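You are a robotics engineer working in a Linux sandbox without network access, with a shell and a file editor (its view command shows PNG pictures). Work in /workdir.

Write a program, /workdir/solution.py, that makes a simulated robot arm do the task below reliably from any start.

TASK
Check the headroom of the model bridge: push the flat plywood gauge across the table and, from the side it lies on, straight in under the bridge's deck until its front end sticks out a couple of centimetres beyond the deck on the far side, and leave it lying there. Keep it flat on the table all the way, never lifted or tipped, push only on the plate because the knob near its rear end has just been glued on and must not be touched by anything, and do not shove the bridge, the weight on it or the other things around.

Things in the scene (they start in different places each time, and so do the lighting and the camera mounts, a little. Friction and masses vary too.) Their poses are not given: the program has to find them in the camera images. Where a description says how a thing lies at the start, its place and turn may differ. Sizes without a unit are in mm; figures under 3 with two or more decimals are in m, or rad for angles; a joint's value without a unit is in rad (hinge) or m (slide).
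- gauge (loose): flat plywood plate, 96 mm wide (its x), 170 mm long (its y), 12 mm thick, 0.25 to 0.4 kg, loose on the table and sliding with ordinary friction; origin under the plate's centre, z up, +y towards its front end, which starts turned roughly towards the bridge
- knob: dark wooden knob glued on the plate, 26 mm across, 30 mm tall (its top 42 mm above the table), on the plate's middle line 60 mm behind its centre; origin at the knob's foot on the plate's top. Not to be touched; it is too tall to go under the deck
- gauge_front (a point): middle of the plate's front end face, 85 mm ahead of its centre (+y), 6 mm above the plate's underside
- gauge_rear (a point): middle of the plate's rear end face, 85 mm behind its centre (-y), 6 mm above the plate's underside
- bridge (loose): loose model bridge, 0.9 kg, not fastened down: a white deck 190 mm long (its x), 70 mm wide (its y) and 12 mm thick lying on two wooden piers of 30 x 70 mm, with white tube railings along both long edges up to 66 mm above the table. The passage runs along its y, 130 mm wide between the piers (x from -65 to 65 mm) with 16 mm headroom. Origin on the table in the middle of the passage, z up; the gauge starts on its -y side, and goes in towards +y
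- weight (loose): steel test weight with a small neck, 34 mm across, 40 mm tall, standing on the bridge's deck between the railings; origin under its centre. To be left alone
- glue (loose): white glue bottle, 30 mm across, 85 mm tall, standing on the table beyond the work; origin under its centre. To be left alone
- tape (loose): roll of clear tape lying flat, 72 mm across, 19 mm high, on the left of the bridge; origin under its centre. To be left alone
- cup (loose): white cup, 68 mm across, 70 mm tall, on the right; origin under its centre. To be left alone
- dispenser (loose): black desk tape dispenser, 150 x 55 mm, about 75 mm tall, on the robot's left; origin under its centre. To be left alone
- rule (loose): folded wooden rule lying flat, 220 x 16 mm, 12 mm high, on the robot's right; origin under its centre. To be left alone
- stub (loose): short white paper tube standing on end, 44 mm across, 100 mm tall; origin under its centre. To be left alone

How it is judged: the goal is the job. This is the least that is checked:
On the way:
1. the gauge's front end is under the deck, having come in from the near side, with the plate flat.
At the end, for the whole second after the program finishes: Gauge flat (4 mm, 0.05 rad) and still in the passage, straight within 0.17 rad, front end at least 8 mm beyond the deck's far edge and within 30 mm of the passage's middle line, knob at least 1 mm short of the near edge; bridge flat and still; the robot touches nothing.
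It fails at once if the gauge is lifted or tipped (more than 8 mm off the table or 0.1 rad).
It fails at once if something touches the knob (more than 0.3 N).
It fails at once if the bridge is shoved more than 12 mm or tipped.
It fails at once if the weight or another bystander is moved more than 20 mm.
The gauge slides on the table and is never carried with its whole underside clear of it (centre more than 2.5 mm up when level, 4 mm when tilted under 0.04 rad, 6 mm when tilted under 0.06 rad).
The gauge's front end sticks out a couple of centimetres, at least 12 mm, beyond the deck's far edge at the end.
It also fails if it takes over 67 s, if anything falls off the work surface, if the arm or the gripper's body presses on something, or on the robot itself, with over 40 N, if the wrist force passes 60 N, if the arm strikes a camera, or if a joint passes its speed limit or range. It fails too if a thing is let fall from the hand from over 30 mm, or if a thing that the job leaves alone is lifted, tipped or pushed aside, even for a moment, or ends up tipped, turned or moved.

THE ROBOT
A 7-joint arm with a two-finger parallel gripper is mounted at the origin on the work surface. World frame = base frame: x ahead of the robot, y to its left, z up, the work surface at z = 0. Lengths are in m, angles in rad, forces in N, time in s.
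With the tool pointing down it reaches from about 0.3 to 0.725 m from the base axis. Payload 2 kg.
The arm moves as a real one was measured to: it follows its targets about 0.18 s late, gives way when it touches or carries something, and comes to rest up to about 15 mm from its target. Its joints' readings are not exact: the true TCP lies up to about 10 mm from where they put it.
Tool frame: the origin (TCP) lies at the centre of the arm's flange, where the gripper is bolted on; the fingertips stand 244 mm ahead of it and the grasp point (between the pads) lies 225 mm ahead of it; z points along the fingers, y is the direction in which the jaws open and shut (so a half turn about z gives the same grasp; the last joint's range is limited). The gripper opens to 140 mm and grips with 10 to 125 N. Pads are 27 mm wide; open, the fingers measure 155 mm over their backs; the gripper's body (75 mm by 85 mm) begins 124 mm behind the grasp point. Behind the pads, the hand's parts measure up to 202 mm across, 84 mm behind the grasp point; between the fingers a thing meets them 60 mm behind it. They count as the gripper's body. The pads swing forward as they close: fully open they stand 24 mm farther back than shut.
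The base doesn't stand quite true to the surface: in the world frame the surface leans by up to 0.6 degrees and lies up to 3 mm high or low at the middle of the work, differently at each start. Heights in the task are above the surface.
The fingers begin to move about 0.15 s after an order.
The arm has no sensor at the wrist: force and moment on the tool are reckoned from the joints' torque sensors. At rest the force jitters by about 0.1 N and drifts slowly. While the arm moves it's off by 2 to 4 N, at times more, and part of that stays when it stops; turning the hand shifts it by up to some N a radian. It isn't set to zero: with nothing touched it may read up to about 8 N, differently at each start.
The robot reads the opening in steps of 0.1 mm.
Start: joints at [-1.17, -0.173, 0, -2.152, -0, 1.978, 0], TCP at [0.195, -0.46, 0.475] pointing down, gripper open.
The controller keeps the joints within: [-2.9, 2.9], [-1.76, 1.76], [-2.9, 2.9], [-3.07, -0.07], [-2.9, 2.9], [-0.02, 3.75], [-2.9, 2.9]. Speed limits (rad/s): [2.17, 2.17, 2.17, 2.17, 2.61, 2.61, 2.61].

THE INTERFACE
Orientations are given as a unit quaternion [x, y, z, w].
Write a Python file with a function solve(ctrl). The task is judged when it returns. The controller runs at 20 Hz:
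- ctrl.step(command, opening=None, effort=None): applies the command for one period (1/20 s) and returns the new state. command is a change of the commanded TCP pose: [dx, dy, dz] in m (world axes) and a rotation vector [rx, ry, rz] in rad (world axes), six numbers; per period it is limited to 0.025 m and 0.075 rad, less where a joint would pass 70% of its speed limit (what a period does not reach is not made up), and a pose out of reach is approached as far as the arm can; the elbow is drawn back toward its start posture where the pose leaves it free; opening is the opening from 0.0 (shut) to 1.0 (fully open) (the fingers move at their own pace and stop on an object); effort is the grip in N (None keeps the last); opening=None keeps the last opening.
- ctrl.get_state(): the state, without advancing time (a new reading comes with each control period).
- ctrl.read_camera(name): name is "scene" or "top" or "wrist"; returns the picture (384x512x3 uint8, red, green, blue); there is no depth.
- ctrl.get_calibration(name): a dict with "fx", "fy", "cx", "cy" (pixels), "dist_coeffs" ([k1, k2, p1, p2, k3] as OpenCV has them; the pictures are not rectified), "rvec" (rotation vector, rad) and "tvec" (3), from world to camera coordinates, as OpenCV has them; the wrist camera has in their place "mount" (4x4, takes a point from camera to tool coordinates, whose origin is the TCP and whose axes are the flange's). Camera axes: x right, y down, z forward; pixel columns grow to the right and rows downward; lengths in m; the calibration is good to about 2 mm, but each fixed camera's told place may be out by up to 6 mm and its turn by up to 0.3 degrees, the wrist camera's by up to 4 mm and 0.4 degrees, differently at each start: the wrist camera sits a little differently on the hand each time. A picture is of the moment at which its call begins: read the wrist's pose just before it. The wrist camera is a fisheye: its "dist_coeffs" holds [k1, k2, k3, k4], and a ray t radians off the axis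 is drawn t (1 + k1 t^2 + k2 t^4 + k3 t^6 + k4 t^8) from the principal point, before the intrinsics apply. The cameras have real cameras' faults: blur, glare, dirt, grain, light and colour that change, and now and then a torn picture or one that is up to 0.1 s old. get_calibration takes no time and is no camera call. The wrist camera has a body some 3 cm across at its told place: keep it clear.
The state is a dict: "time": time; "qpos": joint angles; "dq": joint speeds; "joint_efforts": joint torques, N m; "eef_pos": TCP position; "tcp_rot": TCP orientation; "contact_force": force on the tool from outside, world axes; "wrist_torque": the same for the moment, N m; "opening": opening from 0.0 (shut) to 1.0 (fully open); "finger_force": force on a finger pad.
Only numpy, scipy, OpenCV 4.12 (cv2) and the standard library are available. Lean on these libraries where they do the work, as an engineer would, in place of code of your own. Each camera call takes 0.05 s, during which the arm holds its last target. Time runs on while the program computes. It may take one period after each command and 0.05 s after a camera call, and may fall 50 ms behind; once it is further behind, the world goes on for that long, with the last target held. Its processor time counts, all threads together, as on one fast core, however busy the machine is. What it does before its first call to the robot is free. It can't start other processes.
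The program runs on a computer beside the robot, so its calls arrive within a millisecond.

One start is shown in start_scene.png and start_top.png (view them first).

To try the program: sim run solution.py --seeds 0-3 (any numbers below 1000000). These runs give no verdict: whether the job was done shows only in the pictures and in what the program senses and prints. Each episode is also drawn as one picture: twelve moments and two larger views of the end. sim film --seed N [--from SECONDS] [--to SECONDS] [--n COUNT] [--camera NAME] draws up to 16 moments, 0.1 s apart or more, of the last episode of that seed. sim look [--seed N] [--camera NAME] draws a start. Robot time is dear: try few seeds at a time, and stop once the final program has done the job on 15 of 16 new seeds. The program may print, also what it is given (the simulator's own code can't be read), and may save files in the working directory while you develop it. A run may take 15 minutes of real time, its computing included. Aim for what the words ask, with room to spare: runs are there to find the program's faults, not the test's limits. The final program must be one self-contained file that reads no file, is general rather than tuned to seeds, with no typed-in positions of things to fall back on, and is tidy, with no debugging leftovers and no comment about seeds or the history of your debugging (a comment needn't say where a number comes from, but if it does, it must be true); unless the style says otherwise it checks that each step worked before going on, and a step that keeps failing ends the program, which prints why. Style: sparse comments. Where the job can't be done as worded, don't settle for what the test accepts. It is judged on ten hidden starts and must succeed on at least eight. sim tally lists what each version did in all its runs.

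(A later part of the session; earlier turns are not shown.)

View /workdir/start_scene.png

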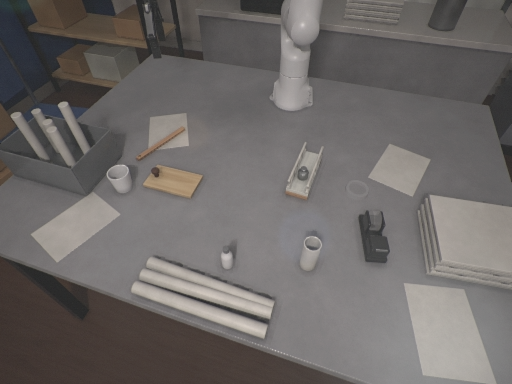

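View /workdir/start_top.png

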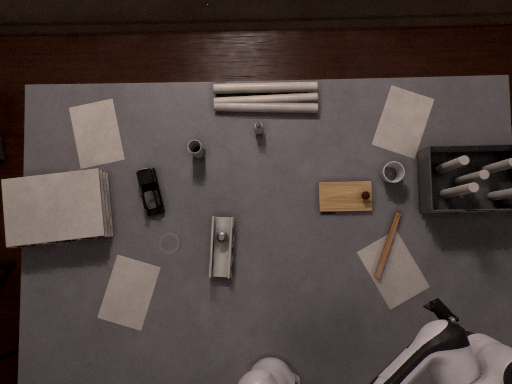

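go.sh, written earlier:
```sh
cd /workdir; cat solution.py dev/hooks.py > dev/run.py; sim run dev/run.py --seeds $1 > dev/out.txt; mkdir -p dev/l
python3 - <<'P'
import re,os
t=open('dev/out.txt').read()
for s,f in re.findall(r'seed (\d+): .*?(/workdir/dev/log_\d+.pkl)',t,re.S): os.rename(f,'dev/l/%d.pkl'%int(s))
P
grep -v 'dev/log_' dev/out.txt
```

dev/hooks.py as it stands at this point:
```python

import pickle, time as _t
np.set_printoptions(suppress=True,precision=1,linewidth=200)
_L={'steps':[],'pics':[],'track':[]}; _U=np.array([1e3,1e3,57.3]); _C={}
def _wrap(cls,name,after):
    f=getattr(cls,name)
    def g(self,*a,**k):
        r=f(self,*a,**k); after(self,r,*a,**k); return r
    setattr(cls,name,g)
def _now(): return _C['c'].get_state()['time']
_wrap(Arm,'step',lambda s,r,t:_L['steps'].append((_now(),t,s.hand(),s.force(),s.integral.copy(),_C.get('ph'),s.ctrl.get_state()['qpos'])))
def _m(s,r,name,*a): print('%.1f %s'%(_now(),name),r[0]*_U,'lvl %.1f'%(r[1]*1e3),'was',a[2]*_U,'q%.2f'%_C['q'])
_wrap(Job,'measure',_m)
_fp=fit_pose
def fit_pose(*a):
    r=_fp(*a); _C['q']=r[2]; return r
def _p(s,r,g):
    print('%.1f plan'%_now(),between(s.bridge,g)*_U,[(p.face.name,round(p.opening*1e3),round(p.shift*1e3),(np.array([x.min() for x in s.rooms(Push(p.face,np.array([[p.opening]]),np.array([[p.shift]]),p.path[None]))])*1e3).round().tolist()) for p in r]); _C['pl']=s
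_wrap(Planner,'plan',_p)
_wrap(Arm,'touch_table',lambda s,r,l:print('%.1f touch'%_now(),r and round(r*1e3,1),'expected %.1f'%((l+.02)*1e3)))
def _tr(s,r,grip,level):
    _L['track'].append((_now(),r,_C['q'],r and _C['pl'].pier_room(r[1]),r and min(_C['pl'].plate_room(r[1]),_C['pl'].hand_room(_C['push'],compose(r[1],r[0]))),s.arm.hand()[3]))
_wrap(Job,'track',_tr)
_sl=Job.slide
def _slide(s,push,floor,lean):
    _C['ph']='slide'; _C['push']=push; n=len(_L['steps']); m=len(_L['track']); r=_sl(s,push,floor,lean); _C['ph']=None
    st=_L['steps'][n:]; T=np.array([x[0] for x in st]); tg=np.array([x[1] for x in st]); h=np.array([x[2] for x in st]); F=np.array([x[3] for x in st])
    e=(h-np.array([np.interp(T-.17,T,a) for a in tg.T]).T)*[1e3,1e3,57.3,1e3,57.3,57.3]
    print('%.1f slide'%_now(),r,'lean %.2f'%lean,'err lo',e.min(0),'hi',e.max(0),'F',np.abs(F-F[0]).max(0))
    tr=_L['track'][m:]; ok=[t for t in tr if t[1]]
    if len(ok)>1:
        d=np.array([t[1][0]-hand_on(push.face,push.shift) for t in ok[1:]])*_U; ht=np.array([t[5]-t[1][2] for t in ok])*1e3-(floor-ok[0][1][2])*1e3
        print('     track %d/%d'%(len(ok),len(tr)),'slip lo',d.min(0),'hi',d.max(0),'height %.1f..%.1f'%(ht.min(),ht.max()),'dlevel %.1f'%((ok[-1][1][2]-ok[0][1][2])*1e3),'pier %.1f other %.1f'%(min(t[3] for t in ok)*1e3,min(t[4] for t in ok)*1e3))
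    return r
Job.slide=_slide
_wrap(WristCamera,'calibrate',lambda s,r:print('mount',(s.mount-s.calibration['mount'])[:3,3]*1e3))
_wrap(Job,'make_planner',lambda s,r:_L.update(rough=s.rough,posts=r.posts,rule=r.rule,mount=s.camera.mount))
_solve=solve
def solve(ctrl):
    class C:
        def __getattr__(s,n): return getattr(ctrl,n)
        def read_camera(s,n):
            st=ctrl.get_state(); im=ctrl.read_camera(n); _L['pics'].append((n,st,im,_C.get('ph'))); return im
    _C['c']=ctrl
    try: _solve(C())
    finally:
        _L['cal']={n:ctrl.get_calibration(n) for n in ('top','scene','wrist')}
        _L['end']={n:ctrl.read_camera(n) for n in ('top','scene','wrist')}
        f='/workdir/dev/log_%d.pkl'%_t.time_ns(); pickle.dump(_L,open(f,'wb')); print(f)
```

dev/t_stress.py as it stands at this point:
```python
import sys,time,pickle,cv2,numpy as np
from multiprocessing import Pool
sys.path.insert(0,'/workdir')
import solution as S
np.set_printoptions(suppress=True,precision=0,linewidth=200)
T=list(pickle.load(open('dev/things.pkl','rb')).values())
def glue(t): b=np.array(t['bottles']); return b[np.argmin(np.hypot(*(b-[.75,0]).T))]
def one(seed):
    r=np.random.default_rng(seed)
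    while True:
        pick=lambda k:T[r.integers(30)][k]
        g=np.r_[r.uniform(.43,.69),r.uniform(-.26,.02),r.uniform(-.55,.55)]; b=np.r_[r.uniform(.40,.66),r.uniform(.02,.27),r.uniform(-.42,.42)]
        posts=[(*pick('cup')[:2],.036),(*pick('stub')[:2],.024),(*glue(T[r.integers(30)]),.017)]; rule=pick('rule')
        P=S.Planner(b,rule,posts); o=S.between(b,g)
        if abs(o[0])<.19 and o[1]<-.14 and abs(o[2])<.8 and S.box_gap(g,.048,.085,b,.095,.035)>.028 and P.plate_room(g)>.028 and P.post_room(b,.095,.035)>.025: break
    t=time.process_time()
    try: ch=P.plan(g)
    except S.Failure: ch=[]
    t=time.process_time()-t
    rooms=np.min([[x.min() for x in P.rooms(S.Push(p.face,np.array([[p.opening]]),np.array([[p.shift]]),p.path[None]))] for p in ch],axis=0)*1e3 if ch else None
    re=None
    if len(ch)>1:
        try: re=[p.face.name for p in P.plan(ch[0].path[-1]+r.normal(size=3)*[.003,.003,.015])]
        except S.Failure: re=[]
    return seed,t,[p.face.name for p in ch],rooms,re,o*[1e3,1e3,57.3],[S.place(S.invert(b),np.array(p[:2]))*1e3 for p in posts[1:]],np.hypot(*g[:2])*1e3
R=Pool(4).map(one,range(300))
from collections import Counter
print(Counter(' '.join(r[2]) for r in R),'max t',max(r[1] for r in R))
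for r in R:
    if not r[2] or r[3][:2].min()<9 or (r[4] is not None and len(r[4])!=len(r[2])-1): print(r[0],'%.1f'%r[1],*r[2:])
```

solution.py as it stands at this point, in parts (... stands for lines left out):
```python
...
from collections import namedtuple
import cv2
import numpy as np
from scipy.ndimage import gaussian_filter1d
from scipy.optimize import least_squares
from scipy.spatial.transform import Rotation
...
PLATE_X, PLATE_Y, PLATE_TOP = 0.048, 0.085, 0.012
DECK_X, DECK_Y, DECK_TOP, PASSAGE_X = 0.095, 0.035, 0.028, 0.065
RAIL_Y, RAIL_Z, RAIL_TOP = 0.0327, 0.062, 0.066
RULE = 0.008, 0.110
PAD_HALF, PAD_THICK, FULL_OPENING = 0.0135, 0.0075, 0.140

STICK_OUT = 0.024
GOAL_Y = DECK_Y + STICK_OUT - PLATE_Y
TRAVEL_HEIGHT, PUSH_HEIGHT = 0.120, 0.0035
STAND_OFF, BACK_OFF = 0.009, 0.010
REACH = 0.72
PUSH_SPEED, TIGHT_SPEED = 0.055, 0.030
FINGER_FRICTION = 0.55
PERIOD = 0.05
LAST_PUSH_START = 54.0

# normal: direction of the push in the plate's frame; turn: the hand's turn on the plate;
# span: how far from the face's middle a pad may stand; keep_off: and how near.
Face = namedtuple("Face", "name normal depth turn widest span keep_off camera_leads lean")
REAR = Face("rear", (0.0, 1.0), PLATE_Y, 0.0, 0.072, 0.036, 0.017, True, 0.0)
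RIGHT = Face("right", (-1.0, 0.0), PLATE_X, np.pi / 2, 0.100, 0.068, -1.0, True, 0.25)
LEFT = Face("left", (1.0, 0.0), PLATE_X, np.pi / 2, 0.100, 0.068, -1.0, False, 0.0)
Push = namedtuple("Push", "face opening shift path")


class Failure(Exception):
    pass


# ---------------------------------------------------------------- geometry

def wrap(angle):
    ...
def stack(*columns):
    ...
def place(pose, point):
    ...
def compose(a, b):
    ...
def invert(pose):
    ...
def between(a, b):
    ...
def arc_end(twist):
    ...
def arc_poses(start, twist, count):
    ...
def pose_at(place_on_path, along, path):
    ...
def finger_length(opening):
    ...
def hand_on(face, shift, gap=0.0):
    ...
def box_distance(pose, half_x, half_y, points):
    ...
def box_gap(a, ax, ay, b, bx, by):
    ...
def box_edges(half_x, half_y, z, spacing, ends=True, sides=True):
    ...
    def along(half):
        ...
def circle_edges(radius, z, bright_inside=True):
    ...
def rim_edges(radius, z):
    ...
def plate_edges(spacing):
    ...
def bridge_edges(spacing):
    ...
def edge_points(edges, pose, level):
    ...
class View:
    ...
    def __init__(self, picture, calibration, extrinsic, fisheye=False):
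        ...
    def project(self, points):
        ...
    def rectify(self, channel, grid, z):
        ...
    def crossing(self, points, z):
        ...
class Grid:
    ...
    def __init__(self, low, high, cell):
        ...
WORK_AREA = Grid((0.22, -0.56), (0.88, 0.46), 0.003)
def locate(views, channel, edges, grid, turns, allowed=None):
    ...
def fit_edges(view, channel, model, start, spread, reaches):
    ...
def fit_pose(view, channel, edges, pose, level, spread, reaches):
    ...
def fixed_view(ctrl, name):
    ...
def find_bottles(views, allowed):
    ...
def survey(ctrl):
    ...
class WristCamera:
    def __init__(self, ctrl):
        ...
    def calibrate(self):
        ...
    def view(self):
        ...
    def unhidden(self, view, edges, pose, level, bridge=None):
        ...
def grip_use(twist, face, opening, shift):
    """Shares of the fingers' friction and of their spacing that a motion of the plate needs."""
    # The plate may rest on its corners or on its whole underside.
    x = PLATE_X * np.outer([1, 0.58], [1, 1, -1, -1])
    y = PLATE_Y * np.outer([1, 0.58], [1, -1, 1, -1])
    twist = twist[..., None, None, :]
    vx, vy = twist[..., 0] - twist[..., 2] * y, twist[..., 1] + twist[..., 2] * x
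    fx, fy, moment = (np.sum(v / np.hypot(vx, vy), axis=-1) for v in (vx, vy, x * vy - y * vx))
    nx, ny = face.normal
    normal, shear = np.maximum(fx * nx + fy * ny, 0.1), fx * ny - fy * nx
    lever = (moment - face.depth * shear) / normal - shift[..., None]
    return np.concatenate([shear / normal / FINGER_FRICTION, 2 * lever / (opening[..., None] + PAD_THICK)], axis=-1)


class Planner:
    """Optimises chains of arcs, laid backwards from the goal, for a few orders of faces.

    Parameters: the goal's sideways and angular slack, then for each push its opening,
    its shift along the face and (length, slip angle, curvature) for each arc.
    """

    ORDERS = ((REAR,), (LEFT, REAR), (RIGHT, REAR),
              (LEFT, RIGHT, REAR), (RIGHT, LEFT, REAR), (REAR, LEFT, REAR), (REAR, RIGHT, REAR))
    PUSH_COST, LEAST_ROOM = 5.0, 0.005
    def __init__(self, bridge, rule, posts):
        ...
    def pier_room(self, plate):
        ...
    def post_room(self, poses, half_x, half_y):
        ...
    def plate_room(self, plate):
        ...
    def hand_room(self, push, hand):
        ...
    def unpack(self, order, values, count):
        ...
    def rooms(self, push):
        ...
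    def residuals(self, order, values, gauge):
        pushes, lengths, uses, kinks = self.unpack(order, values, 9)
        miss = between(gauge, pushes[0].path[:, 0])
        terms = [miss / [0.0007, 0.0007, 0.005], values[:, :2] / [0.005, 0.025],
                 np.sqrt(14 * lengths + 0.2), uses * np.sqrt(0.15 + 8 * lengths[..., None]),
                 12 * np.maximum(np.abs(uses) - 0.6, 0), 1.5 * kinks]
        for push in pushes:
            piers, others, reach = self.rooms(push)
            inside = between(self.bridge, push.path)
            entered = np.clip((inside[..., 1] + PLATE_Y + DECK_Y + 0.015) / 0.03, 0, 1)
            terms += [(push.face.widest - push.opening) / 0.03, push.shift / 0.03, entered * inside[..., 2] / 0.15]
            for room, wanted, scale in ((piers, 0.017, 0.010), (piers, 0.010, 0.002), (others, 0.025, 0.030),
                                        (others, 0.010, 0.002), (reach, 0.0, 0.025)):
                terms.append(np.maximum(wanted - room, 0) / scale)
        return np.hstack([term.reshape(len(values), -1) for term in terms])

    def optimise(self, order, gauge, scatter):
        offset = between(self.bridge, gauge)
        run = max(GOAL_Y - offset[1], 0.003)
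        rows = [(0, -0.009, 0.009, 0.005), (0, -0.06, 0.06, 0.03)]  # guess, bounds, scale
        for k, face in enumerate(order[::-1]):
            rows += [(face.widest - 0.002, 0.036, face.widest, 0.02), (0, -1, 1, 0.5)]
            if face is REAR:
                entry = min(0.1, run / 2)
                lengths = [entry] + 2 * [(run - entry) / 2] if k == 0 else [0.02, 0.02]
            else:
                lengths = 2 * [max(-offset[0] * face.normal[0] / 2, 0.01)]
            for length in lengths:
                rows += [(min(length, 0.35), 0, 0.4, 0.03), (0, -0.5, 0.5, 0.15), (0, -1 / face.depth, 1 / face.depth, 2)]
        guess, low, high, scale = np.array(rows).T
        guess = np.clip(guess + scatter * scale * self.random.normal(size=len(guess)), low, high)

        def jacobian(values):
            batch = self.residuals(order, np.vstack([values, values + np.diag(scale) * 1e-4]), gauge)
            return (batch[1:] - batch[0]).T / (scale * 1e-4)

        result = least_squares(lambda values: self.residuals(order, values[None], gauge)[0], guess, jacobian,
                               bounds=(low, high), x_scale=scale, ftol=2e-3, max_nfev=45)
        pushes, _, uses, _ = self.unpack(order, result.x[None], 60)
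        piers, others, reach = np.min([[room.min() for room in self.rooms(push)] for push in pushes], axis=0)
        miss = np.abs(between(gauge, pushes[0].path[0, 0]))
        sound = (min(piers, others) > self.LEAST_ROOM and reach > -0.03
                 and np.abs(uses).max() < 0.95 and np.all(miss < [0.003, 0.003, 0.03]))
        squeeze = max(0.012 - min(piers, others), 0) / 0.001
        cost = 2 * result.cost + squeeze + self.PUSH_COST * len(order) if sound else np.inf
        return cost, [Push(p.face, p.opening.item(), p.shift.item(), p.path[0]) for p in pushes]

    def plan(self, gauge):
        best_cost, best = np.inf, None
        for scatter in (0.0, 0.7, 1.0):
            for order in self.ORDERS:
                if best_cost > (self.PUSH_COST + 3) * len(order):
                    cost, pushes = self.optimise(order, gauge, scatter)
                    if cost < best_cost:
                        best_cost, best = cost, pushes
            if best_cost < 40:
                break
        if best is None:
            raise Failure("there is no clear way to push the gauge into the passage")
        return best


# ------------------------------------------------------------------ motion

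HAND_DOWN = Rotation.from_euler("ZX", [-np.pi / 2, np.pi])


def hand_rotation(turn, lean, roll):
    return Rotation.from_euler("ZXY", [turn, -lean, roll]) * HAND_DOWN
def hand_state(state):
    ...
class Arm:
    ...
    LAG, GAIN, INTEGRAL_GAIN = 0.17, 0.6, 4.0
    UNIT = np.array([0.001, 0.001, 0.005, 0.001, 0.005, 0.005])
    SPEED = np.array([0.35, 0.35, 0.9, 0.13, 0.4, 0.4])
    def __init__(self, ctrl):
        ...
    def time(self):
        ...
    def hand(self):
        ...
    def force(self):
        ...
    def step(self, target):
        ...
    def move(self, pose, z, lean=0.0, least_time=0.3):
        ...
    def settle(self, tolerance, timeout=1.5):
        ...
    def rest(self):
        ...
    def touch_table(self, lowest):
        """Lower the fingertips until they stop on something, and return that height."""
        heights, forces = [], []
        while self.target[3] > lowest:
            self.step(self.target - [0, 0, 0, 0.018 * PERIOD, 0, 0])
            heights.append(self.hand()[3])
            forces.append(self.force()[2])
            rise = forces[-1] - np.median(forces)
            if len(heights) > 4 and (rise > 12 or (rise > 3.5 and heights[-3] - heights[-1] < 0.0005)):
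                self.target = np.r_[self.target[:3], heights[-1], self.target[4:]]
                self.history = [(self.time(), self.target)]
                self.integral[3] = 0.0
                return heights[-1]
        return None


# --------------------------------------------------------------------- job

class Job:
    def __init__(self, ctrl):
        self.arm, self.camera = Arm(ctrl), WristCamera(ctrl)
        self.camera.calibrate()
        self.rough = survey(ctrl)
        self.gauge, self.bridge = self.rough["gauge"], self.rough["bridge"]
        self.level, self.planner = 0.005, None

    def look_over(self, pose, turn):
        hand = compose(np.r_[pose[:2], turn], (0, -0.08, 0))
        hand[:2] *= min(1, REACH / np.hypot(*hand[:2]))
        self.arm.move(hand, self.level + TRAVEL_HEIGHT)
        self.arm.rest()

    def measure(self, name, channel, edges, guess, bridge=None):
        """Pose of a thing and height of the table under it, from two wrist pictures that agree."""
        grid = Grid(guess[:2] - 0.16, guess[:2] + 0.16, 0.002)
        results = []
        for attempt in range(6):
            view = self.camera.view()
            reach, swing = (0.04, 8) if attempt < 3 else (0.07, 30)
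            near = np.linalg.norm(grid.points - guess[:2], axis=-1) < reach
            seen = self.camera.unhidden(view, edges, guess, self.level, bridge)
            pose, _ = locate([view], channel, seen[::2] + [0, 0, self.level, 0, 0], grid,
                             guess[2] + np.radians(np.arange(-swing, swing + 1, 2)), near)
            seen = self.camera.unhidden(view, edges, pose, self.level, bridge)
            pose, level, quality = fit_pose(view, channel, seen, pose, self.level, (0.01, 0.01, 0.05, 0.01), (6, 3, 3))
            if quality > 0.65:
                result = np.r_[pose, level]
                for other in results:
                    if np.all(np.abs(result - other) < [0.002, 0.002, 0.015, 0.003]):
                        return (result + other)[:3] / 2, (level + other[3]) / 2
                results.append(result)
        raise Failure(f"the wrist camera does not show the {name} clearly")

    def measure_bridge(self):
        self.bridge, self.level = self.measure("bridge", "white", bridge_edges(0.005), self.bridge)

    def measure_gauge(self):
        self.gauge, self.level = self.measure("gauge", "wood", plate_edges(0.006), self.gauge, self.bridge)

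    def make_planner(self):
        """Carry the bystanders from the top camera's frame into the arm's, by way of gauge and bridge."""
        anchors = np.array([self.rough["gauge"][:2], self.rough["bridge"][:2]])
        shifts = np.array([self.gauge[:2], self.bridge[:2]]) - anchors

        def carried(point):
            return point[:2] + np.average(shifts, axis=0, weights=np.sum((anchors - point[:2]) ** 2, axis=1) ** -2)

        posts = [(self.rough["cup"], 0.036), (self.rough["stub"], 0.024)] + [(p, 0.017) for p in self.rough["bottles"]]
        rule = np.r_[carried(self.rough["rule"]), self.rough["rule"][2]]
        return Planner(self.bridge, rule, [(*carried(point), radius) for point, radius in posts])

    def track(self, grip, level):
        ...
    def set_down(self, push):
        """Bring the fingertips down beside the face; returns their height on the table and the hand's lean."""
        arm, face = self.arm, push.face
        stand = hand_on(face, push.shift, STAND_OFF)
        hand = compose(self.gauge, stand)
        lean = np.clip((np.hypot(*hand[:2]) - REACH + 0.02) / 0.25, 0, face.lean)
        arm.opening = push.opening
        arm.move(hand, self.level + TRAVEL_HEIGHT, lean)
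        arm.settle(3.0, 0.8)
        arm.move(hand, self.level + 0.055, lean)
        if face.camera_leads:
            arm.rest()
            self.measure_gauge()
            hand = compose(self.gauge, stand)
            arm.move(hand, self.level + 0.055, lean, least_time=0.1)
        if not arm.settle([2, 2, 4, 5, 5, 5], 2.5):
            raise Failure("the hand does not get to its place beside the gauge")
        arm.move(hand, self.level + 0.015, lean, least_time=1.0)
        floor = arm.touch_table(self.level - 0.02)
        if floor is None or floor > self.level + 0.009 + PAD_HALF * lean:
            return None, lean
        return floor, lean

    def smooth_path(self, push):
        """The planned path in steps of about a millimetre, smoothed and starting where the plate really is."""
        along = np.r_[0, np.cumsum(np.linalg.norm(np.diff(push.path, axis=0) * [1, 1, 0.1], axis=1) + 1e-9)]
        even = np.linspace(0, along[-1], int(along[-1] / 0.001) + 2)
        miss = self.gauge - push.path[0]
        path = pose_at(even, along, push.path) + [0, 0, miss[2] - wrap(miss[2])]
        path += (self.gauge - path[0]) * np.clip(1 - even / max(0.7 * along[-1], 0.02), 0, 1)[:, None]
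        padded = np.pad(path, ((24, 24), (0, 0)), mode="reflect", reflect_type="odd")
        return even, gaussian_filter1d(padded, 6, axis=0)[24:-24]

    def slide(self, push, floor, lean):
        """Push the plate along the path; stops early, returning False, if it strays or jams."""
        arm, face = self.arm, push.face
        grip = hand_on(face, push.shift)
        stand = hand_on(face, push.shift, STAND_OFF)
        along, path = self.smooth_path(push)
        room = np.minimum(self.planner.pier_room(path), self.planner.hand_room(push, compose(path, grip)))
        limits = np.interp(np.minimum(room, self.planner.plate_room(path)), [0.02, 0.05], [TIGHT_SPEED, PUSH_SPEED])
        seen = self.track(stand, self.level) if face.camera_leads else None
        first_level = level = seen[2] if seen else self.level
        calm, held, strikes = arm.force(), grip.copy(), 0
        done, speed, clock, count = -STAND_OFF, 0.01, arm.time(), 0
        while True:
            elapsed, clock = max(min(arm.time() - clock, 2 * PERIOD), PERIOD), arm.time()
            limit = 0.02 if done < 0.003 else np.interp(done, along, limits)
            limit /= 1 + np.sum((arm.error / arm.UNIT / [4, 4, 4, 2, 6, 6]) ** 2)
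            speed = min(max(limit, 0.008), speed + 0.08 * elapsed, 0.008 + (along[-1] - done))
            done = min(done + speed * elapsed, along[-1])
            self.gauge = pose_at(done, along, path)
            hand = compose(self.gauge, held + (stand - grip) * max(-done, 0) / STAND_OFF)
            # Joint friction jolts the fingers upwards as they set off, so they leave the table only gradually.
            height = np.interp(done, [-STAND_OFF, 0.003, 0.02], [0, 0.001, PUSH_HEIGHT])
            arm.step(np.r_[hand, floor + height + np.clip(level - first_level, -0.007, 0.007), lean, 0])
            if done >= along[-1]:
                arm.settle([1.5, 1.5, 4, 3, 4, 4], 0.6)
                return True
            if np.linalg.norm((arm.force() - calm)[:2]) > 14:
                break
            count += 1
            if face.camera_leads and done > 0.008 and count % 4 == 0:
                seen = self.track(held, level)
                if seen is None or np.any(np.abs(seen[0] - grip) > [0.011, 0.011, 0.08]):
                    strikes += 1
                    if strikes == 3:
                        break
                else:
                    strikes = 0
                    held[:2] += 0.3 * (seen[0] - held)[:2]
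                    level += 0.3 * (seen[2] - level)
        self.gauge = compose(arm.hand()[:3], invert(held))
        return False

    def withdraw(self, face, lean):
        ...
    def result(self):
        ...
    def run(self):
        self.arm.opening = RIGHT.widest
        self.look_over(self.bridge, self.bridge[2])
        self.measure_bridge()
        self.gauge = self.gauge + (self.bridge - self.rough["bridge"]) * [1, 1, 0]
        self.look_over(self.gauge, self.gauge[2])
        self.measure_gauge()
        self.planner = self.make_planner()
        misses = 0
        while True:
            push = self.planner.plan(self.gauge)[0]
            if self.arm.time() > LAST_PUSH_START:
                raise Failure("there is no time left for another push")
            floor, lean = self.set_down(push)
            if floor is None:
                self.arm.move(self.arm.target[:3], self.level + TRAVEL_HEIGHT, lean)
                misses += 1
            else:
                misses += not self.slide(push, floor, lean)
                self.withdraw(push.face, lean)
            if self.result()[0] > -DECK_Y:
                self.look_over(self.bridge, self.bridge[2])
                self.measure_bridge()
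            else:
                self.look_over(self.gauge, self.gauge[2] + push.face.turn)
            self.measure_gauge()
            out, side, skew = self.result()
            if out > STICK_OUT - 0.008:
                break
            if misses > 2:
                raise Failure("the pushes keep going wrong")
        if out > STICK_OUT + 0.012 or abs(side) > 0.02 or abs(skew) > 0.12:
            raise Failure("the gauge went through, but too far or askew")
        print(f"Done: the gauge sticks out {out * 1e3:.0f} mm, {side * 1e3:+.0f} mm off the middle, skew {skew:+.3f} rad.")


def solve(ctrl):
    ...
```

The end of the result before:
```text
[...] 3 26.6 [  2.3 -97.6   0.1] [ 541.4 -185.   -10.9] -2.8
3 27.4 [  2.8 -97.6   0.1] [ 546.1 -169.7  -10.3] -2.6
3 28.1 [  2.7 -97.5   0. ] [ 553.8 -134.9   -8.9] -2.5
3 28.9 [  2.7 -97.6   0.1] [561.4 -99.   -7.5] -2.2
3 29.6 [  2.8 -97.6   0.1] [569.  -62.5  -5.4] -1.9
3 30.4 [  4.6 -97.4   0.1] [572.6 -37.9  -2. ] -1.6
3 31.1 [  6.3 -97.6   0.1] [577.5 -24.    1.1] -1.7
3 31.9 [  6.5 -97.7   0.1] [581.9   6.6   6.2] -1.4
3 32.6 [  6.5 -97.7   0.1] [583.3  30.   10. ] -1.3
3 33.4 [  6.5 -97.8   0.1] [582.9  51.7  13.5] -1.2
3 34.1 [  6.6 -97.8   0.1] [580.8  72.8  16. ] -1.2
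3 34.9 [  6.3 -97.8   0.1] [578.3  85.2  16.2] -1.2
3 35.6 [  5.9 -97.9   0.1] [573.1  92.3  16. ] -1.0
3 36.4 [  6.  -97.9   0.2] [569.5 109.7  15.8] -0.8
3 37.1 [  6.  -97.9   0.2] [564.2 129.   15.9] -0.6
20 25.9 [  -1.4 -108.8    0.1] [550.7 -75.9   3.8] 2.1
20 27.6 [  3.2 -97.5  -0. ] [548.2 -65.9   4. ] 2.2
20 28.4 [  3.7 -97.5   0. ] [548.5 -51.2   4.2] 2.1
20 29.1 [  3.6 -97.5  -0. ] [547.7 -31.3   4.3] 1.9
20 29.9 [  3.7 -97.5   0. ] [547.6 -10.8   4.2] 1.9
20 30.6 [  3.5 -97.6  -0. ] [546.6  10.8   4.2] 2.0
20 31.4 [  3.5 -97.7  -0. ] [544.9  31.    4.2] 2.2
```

```bash
cd /workdir; python3 - <<'E'
s=open('solution.py').read()
def R(a,b):
    global s
    assert a in s,a
    s=s.replace(a,b)
R('PLATE_Y, 0.0, 0.072, 0.036, 0.017','PLATE_Y, 0.0, 0.064, 0.032, 0.017')
R('0.120, 0.0035','0.125, 0.0035')
R('LAST_PUSH_START = 54.0','LAST_PUSH_START = 52.0')
R('PUSH_COST, LEAST_ROOM = 5.0, 0.005','PUSH_COST, LEAST_ROOM = 4.5, 0.005')
R('(others, 0.010, 0.002)','(others, 0.013, 0.003)')
R('''        sound = (min(piers, others) > self.LEAST_ROOM and reach > -0.03
''','''        least = min(self.LEAST_ROOM, max(self.pier_room(gauge) - 0.001, 0.001))
        sound = (piers > least and others > self.LEAST_ROOM and reach > -0.03
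''')
R('squeeze = max(0.012 - min(piers, others), 0) / 0.001','squeeze = max(0.012 - piers, 0.014 - others, 0) / 0.001')
R('''            speed = min(max(limit, 0.008), speed + 0.08 * elapsed, 0.008 + (along[-1] - done))
''','''            creep = 0.002 if -0.004 < done < 0 and np.hypot(*arm.error[:2]) > 0.002 else 0.008
            speed = min(max(limit, creep), speed + 0.08 * elapsed, 0.008 + (along[-1] - done))
''')
R('limit = 0.02 if done < 0.003 else np.interp(done, along, limits)','limit = 0.02 if done < 0.003 else np.interp(done, along, limits)')
R('''            limit /= 1 + np.sum((arm.error / arm.UNIT / [4, 4, 4, 2, 6, 6]) ** 2)
            creep = 0.002 if -0.004 < done < 0 and np.hypot(*arm.error[:2]) > 0.002 else 0.008
            speed = min(max(limit, creep), speed''','''            limit = max(limit / (1 + np.sum((arm.error / arm.UNIT / [4, 4, 4, 2, 6, 6]) ** 2)), 0.008)
            if -0.004 < done < 0 and np.hypot(*arm.error[:2]) > 0.0018:
                limit = 0.002
            speed = min(limit, speed''')
a=s.index('    def look_over'); b=s.index('    def measure(')
s=s[:a]+s[b:]
R('''from two wrist pictures that agree."""''','''from two wrist pictures that agree, or None."""''')
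R('def measure(self, name, channel,','def measure(self, channel,')
a=s.index('        raise Failure(f"the wrist camera does not'); b=s.index('    def make_planner')
s=s[:a]+'''        return None

    def measure_bridge(self):
        found = self.measure("white", bridge_edges(0.005), self.bridge)
        if found:
            self.bridge, self.level = found
        return bool(found)

    def measure_gauge(self):
        found = self.measure("wood", plate_edges(0.006), self.gauge, self.bridge)
        if found:
            self.gauge, self.level = found
        return bool(found)

    def look(self, name, pose, turn, *measures):
        """Measure with the wrist camera above the pose; from a little aside if glare or dirt is in the way."""
        for aside in ((0, 0), (-0.04, -0.015), (0.04, 0.015)):
            hand = compose(np.r_[pose[:2], turn], (aside[0], aside[1] - 0.08, 0))
            hand[:2] *= min(1, REACH / np.hypot(*hand[:2]))
            self.arm.move(hand, self.level + TRAVEL_HEIGHT)
            self.arm.rest()
            if all(measure() for measure in measures):
                return
        raise Failure(f"the wrist camera does not show the {name} clearly")

'''+s[b:]
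R('''        self.look_over(self.bridge, self.bridge[2])
        self.measure_bridge()
        self.gauge = self.gauge +''','''        self.look("bridge", self.bridge, self.bridge[2], self.measure_bridge)
        self.gauge = self.gauge +''')
R('''        self.look_over(self.gauge, self.gauge[2])
        self.measure_gauge()
''','''        self.look("gauge", self.gauge, self.gauge[2], self.measure_gauge)
''')
a=s.index('            if self.result()[0] > -DECK_Y'); b=s.index('            out, side, skew = self.result()')
s=s[:a]+'''            if self.result()[0] > STICK_OUT / 2:
                self.look("gauge under the bridge", self.bridge, self.bridge[2], self.measure_bridge, self.measure_gauge)
            else:
                self.look("gauge", self.gauge, self.gauge[2] + push.face.turn, self.measure_gauge)
'''+s[b:]
R('''            self.measure_gauge()
            hand = compose(self.gauge, stand)
            arm.move(hand, self.level + 0.055, lean, least_time=0.1)
''','''            if self.measure_gauge():
                hand = compose(self.gauge, stand)
                arm.move(hand, self.level + 0.055, lean, least_time=0.1)
''')
R('''        if not arm.settle([2, 2, 4, 5, 5, 5], 2.5):
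            raise Failure("the hand does not get to its place beside the gauge")
''','''        if not (arm.settle([2, 2, 4, 5, 5, 5], 2.0) or arm.settle([4, 4, 6, 6, 6, 6], 1.0)):
            return None, lean
''')
R('''returns their height on the table and the hand's lean."""''','''returns the table's height (None on a miss) and the lean."""''')
open('solution.py','w').write(s)
h=open('dev/hooks.py').read()
h=h.replace("def _m(s,r,name,*a): print('%.1f %s'%(_now(),name),r[0]*_U,'lvl %.1f'%(r[1]*1e3),'was',a[2]*_U,'q%.2f'%_C['q'])","def _m(s,r,name,*a): print('%.1f %s'%(_now(),name),r and r[0]*_U,r and 'lvl %.1f'%(r[1]*1e3),'was',a[1]*_U,'q%.2f'%_C['q'])")
open('dev/hooks.py','w').write(h)
E
cat > dev/faults.py <<'E'

_tk=Job.track; _F={'n':0}
def _bad(s,grip,level):
    if _F['n']==0 and s.result()[0]>-0.05: return None
    return _tk(s,grip,level)
Job.track=_bad
_s2=Job.slide
def _short(s,push,floor,lean):
    if _F['n']==1: push=push._replace(path=push.path[between(s.bridge,push.path)[:,1]<GOAL_Y-.009])
    r=_s2(s,push,floor,lean); _F['n']+=1; return r
Job.slide=_short
E
cat solution.py dev/hooks.py dev/faults.py > dev/fault_run.py; sim run dev/fault_run.py --seeds 12; OMP_NUM_THREADS=1 OPENBLAS_NUM_THREADS=1 python3 dev/t_stress.py; bash dev/go.sh 8,11,14,16; python3 dev/chk.py 8 11 14 16
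```

View /workdir/ends.png

```text
seed 12: ran (43.27 s, 0.12 s of it while the program computed)
  peaks (forces smoothed over 0.04 s; joint_speed as a share of its limit): {'wrist_N': 9.88, 'joint_speed': 0.38}
  printed:
    mount [ 2.2 -1.3  4.3]
    3.5 white [488.4  89.7  -5.1] lvl -0.3 was [484.5 100.   -5.1] q0.96
    4.9 wood [ 449.4 -120.9  -13.7] lvl 2.6 was [ 452.7 -116.1  -13.7] q1.00
    4.9 plan [ -20.3 -213.2   -8.7] [('rear', 64, 0, [17.0, 70.0, 157.0])]
    7.1 wood [ 449.9 -118.6  -13.6] lvl 1.5 was [ 449.4 -120.9  -13.7] q1.00
    9.3 touch 5.2 expected 1.5
    16.0 slide False lean 0.00 err lo [-3.  -5.  -0.2 -2.7 -0.2 -0.2] hi [3.1 2.9 0.4 2.5 0.3 0.1] F [ 6.2  4.5 12. ]
         track 18/18 slip lo [1.9 0.8 0. ] hi [3.3 1.1 0.2] height 0.0..5.8 dlevel -0.4 pier 14.7 other 139.0
    19.0 wood [481.3  -3.1  -5.7] lvl 1.9 was [480.8  -2.9  -5.4] q1.00
    19.0 plan [  1.1 -93.   -0.7] [('rear', 63, 0, [15.0, 70.0, 159.0])]
    20.9 wood [481.2  -0.1  -5.5] lvl 1.2 was [481.3  -3.1  -5.7] q1.00
    23.2 touch 4.9 expected 1.2
    28.3 slide True lean 0.00 err lo [-1.3 -5.2 -0.2 -2.6 -0.1 -0.1] hi [2.  3.  0.4 0.4 0.2 0.2] F [5.4 4.  9.6]
         track 13/13 slip lo [ 1.3  0.8 -0. ] hi [1.5 1.  0.1] height 0.1..3.8 dlevel 0.3 pier 15.5 other 80.8
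    31.2 white [489.   89.4  -5.2] lvl -0.5 was [488.4  89.7  -5.1] q0.96
    31.3 wood [486.2  51.3  -5.8] lvl 2.9 was [485.3  54.7  -5. ] q0.97
    31.3 plan [  1.2 -38.5  -0.8] [('rear', 64, 0, [15.0, 70.0, 159.0])]
    33.4 wood [485.1  53.9  -5.3] lvl 1.8 was [486.2  51.3  -5.8] q1.00
    35.8 touch 4.7 expected 1.8
    38.7 slide True lean 0.00 err lo [-1.5 -5.3 -0.4 -2.1 -0.  -0.3] hi [3.1 3.4 0.5 1.6 0.  0.1] F [ 5.5  2.8 10. ]
         track 3/3 slip lo [ 1.4 -1.7 -0.4] hi [1.4 0.8 0.1] height 0.0..0.3 dlevel 0.0 pier 16.6 other 75.7
    41.7 white [489.   89.5  -5.1] lvl -0.7 was [489.   89.4  -5.2] q0.96
    41.8 wood [485.   61.3  -5.2] lvl 3.1 was [486.   64.7  -4.8] q1.00
    Done: the gauge sticks out 22 mm, -1 mm off the middle, skew -0.002 rad.
    /workdir/dev/log_1799218764035621332.pkl
seed 12 drawn, picture: /workdir/pics/film_44_12.png
1 run
Counter({'rear': 126, 'right rear': 105, 'left rear': 67, 'rear right rear': 2}) max t 3.455974729000001
158 0.6 ['rear'] [ 9. 20.  3.] None [  19. -278.  -17.] [array([191., -61.]), array([ 133., -234.])] 683.2620261538221
217 0.8 ['right', 'rear'] [17.  9. 36.] ['rear'] [  23. -181.   -5.] [array([247.,  31.]), array([ 141., -158.])] 655.7109159320499
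266 0.2 ['rear'] [  9.  70. 126.] None [  46. -231.   34.] [array([234., 224.]), array([321.,  23.])] 500.83867872374555
282 0.5 ['right', 'rear'] [16. 13. 18.] ['left', 'rear'] [  27. -289.   18.] [array([188., 199.]), array([154., -18.])] 673.957449054048
seed 8: ran (25.63 s, 0.38 s of it while the program computed)
  peaks (forces smoothed over 0.04 s; joint_speed as a share of its limit): {'wrist_N': 8.27, 'joint_speed': 0.34}
  printed:
    mount [ 0.1 -2.1  2.5]
    4.5 white [652.  224.6  24.2] lvl 0.7 was [643.9 227.6  24.8] q1.00
    6.2 wood [644.7 -47.3 -10.8] lvl 2.5 was [648.2 -42.2 -10.4] q1.00
    6.4 plan [-118.1 -245.1  -35. ] [('rear', 49, -7, [13.0, 11.0, 11.0])]
    8.9 wood [644.1 -45.1 -10.6] lvl 1.8 was [644.7 -47.3 -10.8] q1.00
    11.6 touch 4.4 expected 1.8
    21.1 slide True lean 0.00 err lo [-1.2 -2.  -1.2 -0.6 -0.1 -0.2] hi [1.4 1.3 0.7 1.1 0.2 0. ] F [4.8 5.4 9.4]
         track 34/34 slip lo [1.6 0.5 0.2] hi [2.4 0.8 0.3] height -0.0..3.8 dlevel 0.4 pier 13.7 other 9.3
    24.1 white [651.1 224.2  24.2] lvl 1.1 was [652.  224.6  24.2] q0.99
    24.2 wood [666.2 198.2  24.3] lvl 3.3 was [663.8 201.4  24.6] q0.98
    Done: the gauge sticks out 20 mm, +3 mm off the middle, skew +0.002 rad.
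seed 11: ran (40.58 s, 0.28 s of it while the program computed)
  peaks (forces smoothed over 0.04 s; joint_speed as a share of its limit): {'wrist_N': 8.89, 'joint_speed': 0.6}
  printed:
    mount [-2.   0.8  0.4]
    4.2 white [514.4 237.    5.8] lvl -3.1 was [497.1 240.6   5.5] q0.95
    5.8 wood [448.2  -2.4  -9.7] lvl -1.5 was [454.1   1.1  -9.6] q1.00
    5.8 plan [ -90.2 -231.5  -15.6] [('left', 100, 2, [103.0, 106.0, 58.0]), ('rear', 64, 0, [17.0, 70.0, 181.0])]
    11.7 touch -0.1 expected -1.5
    15.3 slide True lean 0.00 err lo [-1.7 -0.5 -0.5 -0.7 -0.1  0. ] hi [2.5 0.8 0.  2.  0.5 0.1] F [3.6 1.6 8.3]
    19.5 wood [518.7  -5.   -3.7] lvl 0.7 was [517.3  -5.3  -3.2] q1.00
    19.5 plan [ -20.3 -241.1   -9.5] [('rear', 64, 0, [17.0, 70.0, 181.0])]
    23.7 wood [517.   -3.8  -3.5] lvl -1.3 was [518.7  -5.   -3.7] q1.00
    26.2 touch 1.5 expected -1.3
    36.1 slide True lean 0.00 err lo [-2.2 -1.2 -0.2 -3.  -0.3 -0.3] hi [2.2 2.2 0.6 2.8 0.  0.1] F [5.8 2.2 6.8]
         track 31/31 slip lo [1.8 0.5 0.1] hi [3.2 0.9 0.2] height -0.0..6.4 dlevel -0.5 pier 16.4 other 72.5
    39.0 white [514.5 236.8   5.8] lvl -3.0 was [514.4 237.    5.8] q0.96
    39.1 wood [519.9 208.2   5.5] lvl -0.5 was [517.  211.1   5.9] q1.00
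    Done: the gauge sticks out 21 mm, +3 mm off the middle, skew -0.006 rad.
seed 14: ran (61.72 s, 10.22 s of it while the program computed)
  peaks (forces smoothed over 0.04 s; joint_speed as a share of its limit): {'wrist_N': 8.37, 'joint_speed': 0.63}
  printed:
    mount [-0.5 -0.1  2.6]
    4.2 white [668.1 166.6   2.1] lvl 1.5 was [656.4 178.8   2.9] q1.00
    5.9 wood [487.9 -46.1  21.2] lvl 1.9 was [492.9 -44.7  21.5] q1.00
    8.4 plan [-187.7 -206.1   19.2] [('left', 100, -10, [75.0, 25.0, 103.0]), ('rear', 38, -2, [8.0, 6.0, 62.0])]
    14.3 touch 3.6 expected 1.9
    20.3 slide True lean 0.00 err lo [-3.1 -1.3 -0.2 -0.7 -0.2 -0.1] hi [4.2 1.2 0.3 2.4 0.5 0.3] F [4.2 3.7 6.8]
    24.6 wood [623.9 -77.5 -20.6] lvl 3.8 was [622.3 -75.7 -20.1] q1.00
    26.6 plan [ -52.9 -242.3  -22.6] [('right', 97, -4, [110.0, 24.0, 86.0]), ('rear', 38, -2, [8.0, 6.0, 62.0])]
    28.5 wood [624.  -75.1 -20.4] lvl 3.0 was [623.9 -77.5 -20.6] q1.00
    30.9 touch 6.9 expected 3.0
    33.1 slide True lean 0.00 err lo [-0.2 -1.4 -0.2 -0.4 -0.1 -0.1] hi [ 5.3  1.9  0.1  0.2  0.1 -0. ] F [1.9 1.6 8.9]
    36.3 wood [623.8 -77.5 -20.6] lvl 3.9 was [622.  -74.5 -20.1] q1.00
    38.1 plan [ -53.  -242.3  -22.6] [('right', 97, -4, [110.0, 24.0, 86.0]), ('rear', 38, -2, [8.0, 6.0, 62.0])]
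    40.1 wood [624.  -75.1 -20.4] lvl 3.1 was [623.8 -77.5 -20.6] q1.00
    42.3 touch 6.9 expected 3.1
    44.0 slide True lean 0.00 err lo [-1.8 -1.7 -0.1 -0.5 -0.2 -0. ] hi [ 4.8 -0.2  0.1  0.   0.2  0.1] F [2.1 1.9 5.6]
    47.1 wood [623.7 -77.3 -20.5] lvl 4.0 was [621.8 -74.5 -20.1] q1.00
    49.0 plan [ -53.1 -242.2  -22.6] [('right', 97, -4, [110.0, 24.0, 86.0]), ('rear', 38, -2, [8.0, 6.0, 62.0])]
    51.0 wood [623.9 -75.  -20.3] lvl 3.1 was [623.7 -77.3 -20.5] q1.00
    53.4 touch 6.8 expected 3.1
    55.1 slide True lean 0.00 err lo [-1.9 -1.9 -0.  -0.5 -0.2 -0.1] hi [ 4.6 -0.1  0.1  0.2  0.2  0.1] F [5.4 1.8 6.9]
    58.3 wood [623.7 -77.3 -20.4] lvl 3.9 was [622.  -74.5 -20.1] q1.00
    60.3 plan [ -53.1 -242.1  -22.5] [('rear', 36, -1, [8.0, 6.0, 61.0])]
    Stopped: there is no time left for another push.
seed 16: ran (42.91 s, 0.41 s of it while the program computed)
  peaks (forces smoothed over 0.04 s; joint_speed as a share of its limit): {'wrist_N': 7.14, 'joint_speed': 0.49}
  printed:
    mount [-1.1 -1.4  3.8]
    3.9 white [596.6 168.1 -18.2] lvl 2.8 was [585.8 170.  -18.1] q0.95
    5.7 wood [664.9 -49.2  25.3] lvl 5.1 was [666.7 -45.9  25.9] q1.00
    6.0 plan [ 132.8 -185.1   43.5] [('right', 100, -5, [55.0, 56.0, 51.0]), ('rear', 64, 0, [17.0, 70.0, 147.0])]
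    10.2 wood [664.6 -44.3  25.7] lvl 6.8 was [664.9 -49.2  25.3] q1.00
    13.2 touch 10.3 expected 6.8
    19.2 slide True lean 0.13 err lo [-2.3 -1.7 -0.3 -2.3 -0.3 -0.3] hi [5.5 1.3 1.4 1.4 0.2 0.1] F [5.4 3.9 8.8]
         track 16/16 slip lo [ 0.3 -1.6  0.1] hi [ 1.5 -0.8  0.4] height -0.1..4.1 dlevel -0.4 pier 49.8 other 50.3
    22.8 wood [555.1 -64.4  -4.4] lvl 6.5 was [555.1 -60.3  -3.6] q1.00
    22.8 plan [  33.2 -233.8   13.8] [('rear', 64, 0, [17.0, 70.0, 147.0])]
    27.0 wood [553.2 -63.3  -4.2] lvl 4.0 was [555.1 -64.4  -4.4] q1.00
    29.2 touch 7.7 expected 4.0
    38.4 slide True lean 0.00 err lo [-4.3 -4.6 -0.1 -2.4 -0.2 -0.5] hi [5.1 1.3 0.8 3.  0.1 0.4] F [3.8 4.8 6.2]
         track 32/32 slip lo [ 1.   0.8 -0.4] hi [2.5 1.5 0.2] height 0.2..6.3 dlevel 0.3 pier 13.2 other 73.3
    41.4 white [596.3 168.  -18.2] lvl 2.8 was [596.6 168.1 -18.2] q0.98
    41.5 wood [590.8 140.3 -18.7] lvl 6.1 was [588.4 143.4 -18.2] q1.00
    Done: the gauge sticks out 22 mm, +4 mm off the middle, skew -0.008 rad.
seed 8 drawn, picture: /workdir/pics/film_48_8.png
seed 11 drawn, picture: /workdir/pics/film_48_11.png
seed 14 drawn, picture: /workdir/pics/film_48_14.png
seed 16 drawn, picture: /workdir/pics/film_48_16.png
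4 run
8 moved mm: bridge 1.3(0.81) rule 0.0(1.00) rule2 0.0(1.00) cup 0.0(0.99) stub 0.0(0.91) glue 0.8(0.87)
11 moved mm: bridge 1.3(0.93) rule 0.8(0.96) rule2 2.2(0.77) cup 2.2(0.38) stub 0.0(0.82) glue 0.6(0.97)
14 moved mm: bridge 1.2(0.98) rule 0.0(0.95) rule2 17.0(0.30) cup 0.0(0.97) stub 0.0(0.99) glue 1.3(0.87)
16 moved mm: bridge 0.0(0.99) rule 0.0(1.00) rule2 0.0(1.00) cup 0.0(0.99) stub 0.0(1.00) glue 0.0(1.00)
```

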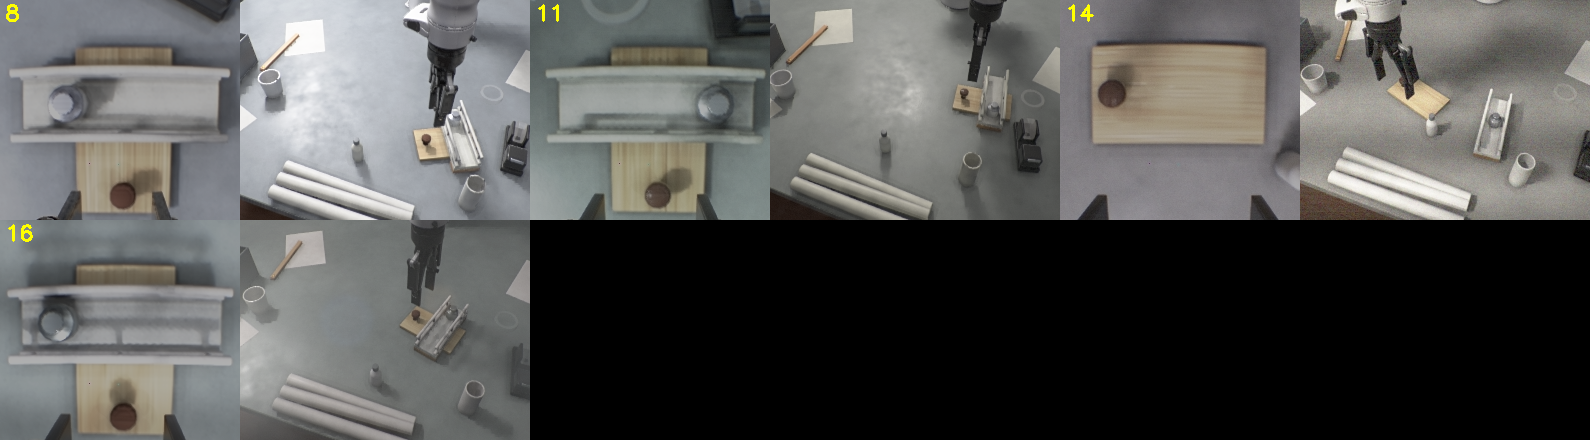

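```bash
cd /workdir; python3 - <<'E'
s=open('solution.py').read()
def R(a,b):
    global s
    assert a in s,a
    s=s.replace(a,b)
R('Push = namedtuple("Push", "face opening shift path")\n','Push = namedtuple("Push", "face opening shift path")\nPlan = namedtuple("Plan", "cost order values pushes")\n')
R('def optimise(self, order, gauge, scatter):','def optimise(self, order, gauge, scatter=0.0, earlier=None):')
R('''        guess = np.clip(guess + scatter''','''        if earlier:
            guess = earlier.values[:len(guess)]
        guess = np.clip(guess + scatter''')
R('''        return cost, [Push(p.face, p.opening.item(), p.shift.item(), p.path[0]) for p in pushes]''',
'''        pushes = [Push(p.face, p.opening.item(), p.shift.item(), p.path[0]) for p in pushes]
        plan = Plan(cost, order, result.x, pushes)
        if len(order) > 1 and np.linalg.norm(pushes[0].path[-1, :2] - gauge[:2]) < 0.006:
            return self.optimise(order[1:], gauge, earlier=plan)
        return plan''')
a=s.index('    def plan(self, gauge):'); b=s.index('# ------------------------------------------------------------------ motion')
s=s[:a]+'''    def plan(self, gauge, most_pushes, earlier=None):
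        """The rest of the earlier plan if it still holds, otherwise the cheapest plan found."""
        best = Plan(np.inf, None, None, None)
        if earlier and 1 < len(earlier.order) <= most_pushes + 1:
            best = self.optimise(earlier.order[1:], gauge, earlier=earlier)
            if best.cost < 1.2 * earlier.cost:
                return best
        for scatter in (0.0, 0.7, 1.0):
            for order in self.ORDERS:
                if len(order) <= most_pushes and best.cost > (self.PUSH_COST + 3) * len(order):
                    best = min(best, self.optimise(order, gauge, scatter), key=lambda plan: plan.cost)
            if best.cost < 30 + 40 * scatter:
                break
        if np.isinf(best.cost):
            raise Failure("there is no clear way to push the gauge into the passage in the time left")
        return best


'''+s[b:]
R('PUSH_COST, LEAST_ROOM = 4.5, 0.005','PUSH_COST, LEAST_ROOM = 4.5, 0.004')
R('LAST_PUSH_START = 52.0','TIME_LIMIT, TIME_PER_PUSH = 67.0, 15.0')
R('''        misses = 0
        while True:
            push = self.planner.plan(self.gauge)[0]
            if self.arm.time() > LAST_PUSH_START:
                raise Failure("there is no time left for another push")
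''','''        plan, misses = None, 0
        while True:
            plan = self.planner.plan(self.gauge, (TIME_LIMIT - self.arm.time()) // TIME_PER_PUSH, plan)
            push = plan.pushes[0]
''')
open('solution.py','w').write(s)
h=open('dev/hooks.py').read()
h=h.replace('def _p(s,r,g):','def _p(s,r,g,*a):').replace('for p in r]);','for p in r.pushes],round(r.cost));')
open('dev/hooks.py','w').write(h)
t=open('dev/t_stress.py').read()
t=t.replace('try: ch=P.plan(g)','try: pl=P.plan(g,3); ch=pl.pushes').replace('r.normal(size=3)*[.003,.003,.015])]','r.normal(size=3)*[.003,.003,.015],2,pl).pushes]')
t=t.replace("        if abs(o[0])<.19","        if seed>=200 and not (abs(S.place(S.invert(b),np.array(posts[2][:2]))[0])<.1): continue\n        if abs(o[0])<.19")
open('dev/t_stress.py','w').write(t)
E
OMP_NUM_THREADS=1 OPENBLAS_NUM_THREADS=1 python3 dev/t_stress.py; bash dev/go.sh 14,22; python3 dev/chk.py 14 22
```

```text
Counter({'rear': 129, 'left rear': 91, 'right rear': 76, 'rear right rear': 2, '': 2}) max t 11.120524147999998
158 0.7 ['rear'] [ 9. 20.  3.] None [  19. -278.  -17.] [array([191., -61.]), array([ 133., -234.])] 683.2620261538221
201 11.1 [] None None [ -76. -295.  -38.] [array([208.,  97.]), array([  42., -179.])] 708.3574408271985
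207 4.9 ['left', 'rear'] [ 8.  7. -9.] ['rear'] [ -73. -232.   -1.] [array([154.,  13.]), array([  61., -121.])] 668.9572831228185
218 2.8 ['rear'] [10.  7. 71.] None [-154. -312.  -42.] [array([156.,  55.]), array([  55., -183.])] 563.7785855704504
233 5.0 ['rear'] [ 9.  8. 40.] None [ -79. -182.  -38.] [array([160., 113.]), array([ 65., -79.])] 627.9227563710649
243 7.2 [] None None [-109. -195.  -11.] [array([167.,   6.]), array([  54., -136.])] 616.3233452973055
seed 14: ran (45.11 s, 1.61 s of it while the program computed)
  peaks (forces smoothed over 0.04 s; joint_speed as a share of its limit): {'wrist_N': 8.37, 'joint_speed': 0.63}
  printed:
    mount [-0.5 -0.1  2.6]
    4.2 white [668.1 166.6   2.1] lvl 1.5 was [656.4 178.8   2.9] q1.00
    5.9 wood [487.9 -46.1  21.2] lvl 1.9 was [492.9 -44.7  21.5] q1.00
    7.4 plan [-187.7 -206.1   19.2] [('left', 100, -10, [75.0, 25.0, 103.0]), ('rear', 38, -2, [8.0, 6.0, 62.0])] 50
    13.3 touch 3.6 expected 1.9
    19.3 slide True lean 0.00 err lo [-3.1 -1.3 -0.2 -0.7 -0.2 -0.1] hi [4.2 1.3 0.3 2.4 0.5 0.3] F [5.6 3.6 7.4]
    23.6 wood [623.4 -76.8 -20.8] lvl 3.8 was [622.  -75.4 -20.2] q1.00
    23.6 plan [ -53.4 -241.6  -22.8] [('rear', 36, -1, [8.0, 6.0, 61.0])] 43
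    27.8 wood [622.5 -73.7 -20.4] lvl 3.6 was [623.4 -76.8 -20.8] q1.00
    30.6 touch 5.2 expected 3.6
    40.6 slide True lean 0.00 err lo [-1.7 -3.4 -0.1 -0.9 -0.2 -0.3] hi [1.3 3.  0.3 0.6 0.1 0. ] F [4.8 5.7 9.7]
         track 34/34 slip lo [ 0.8  0.3 -0.1] hi [1.  0.7 0.1] height -0.0..4.3 dlevel -0.8 pier 8.0 other 6.7
    43.6 white [667.3 166.4   2.1] lvl 1.2 was [668.1 166.6   2.1] q0.96
    43.7 wood [661.9 136.9  -1.9] lvl 3.7 was [660.7 140.3  -1.4] q0.98
    Done: the gauge sticks out 20 mm, -1 mm off the middle, skew -0.069 rad.
seed 22: ran (39.38 s, 0.43 s of it while the program computed)
  peaks (forces smoothed over 0.04 s; joint_speed as a share of its limit): {'wrist_N': 7.28, 'joint_speed': 0.6}
  printed:
    mount [-0.1 -0.1  0.6]
    4.2 white [651.1 167.9  13.3] lvl -1.1 was [642.1 173.9  13.3] q1.00
    5.8 wood [562.3 -57.2  -2.5] lvl 1.3 was [566.1 -55.3  -2.7] q1.00
    6.1 plan [-138.4 -198.6  -15.8] [('left', 100, 2, [83.0, 31.0, 109.0]), ('rear', 49, -7, [15.0, 12.0, 30.0])] 19
    11.9 touch 3.6 expected 1.3
    16.3 slide True lean 0.00 err lo [-1.7 -1.4 -1.  -0.9 -0.1 -0.1] hi [1.1 0.9 0.2 2.  0.5 0.1] F [3.5 2.  9. ]
    20.1 wood [669.9 -45.4   5.1] lvl 2.8 was [670.2 -45.5   5.1] q1.00
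    20.1 plan [ -30.9 -211.9   -8.2] [('rear', 49, -7, [15.0, 12.0, 31.0])] 13
    24.3 wood [668.3 -43.4   5.3] lvl 1.2 was [669.9 -45.4   5.1] q1.00
    26.6 touch 3.7 expected 1.2
    34.9 slide True lean 0.00 err lo [-1.  -3.4 -0.1 -1.9 -0.1 -0.2] hi [3.6 1.4 0.1 0.8 0.1 0.3] F [2.3 3.3 3.2]
         track 28/28 slip lo [ 3.1  0.3 -0.2] hi [ 3.5  0.5 -0.1] height 0.1..3.7 dlevel 0.4 pier 13.9 other 8.6
    37.8 white [650.3 167.8  13.3] lvl -1.1 was [651.1 167.9  13.3] q0.98
    37.9 wood [658.4 139.5  13.1] lvl 1.7 was [657.2 142.6  13.2] q1.00
    Done: the gauge sticks out 21 mm, +2 mm off the middle, skew -0.003 rad.
seed 14 drawn, picture: /workdir/pics/film_50_14.png
seed 22 drawn, picture: /workdir/pics/film_50_22.png
2 run
14 moved mm: bridge 2.5(0.95) rule 0.0(0.98) rule2 0.6(0.96) cup 0.0(0.97) stub 0.0(0.97) glue 0.0(0.98)
22 moved mm: bridge 0.6(1.00) rule 0.0(0.99) rule2 0.8(1.00) cup 0.0(1.00) stub 0.0(1.00) glue 0.0(1.00)
```

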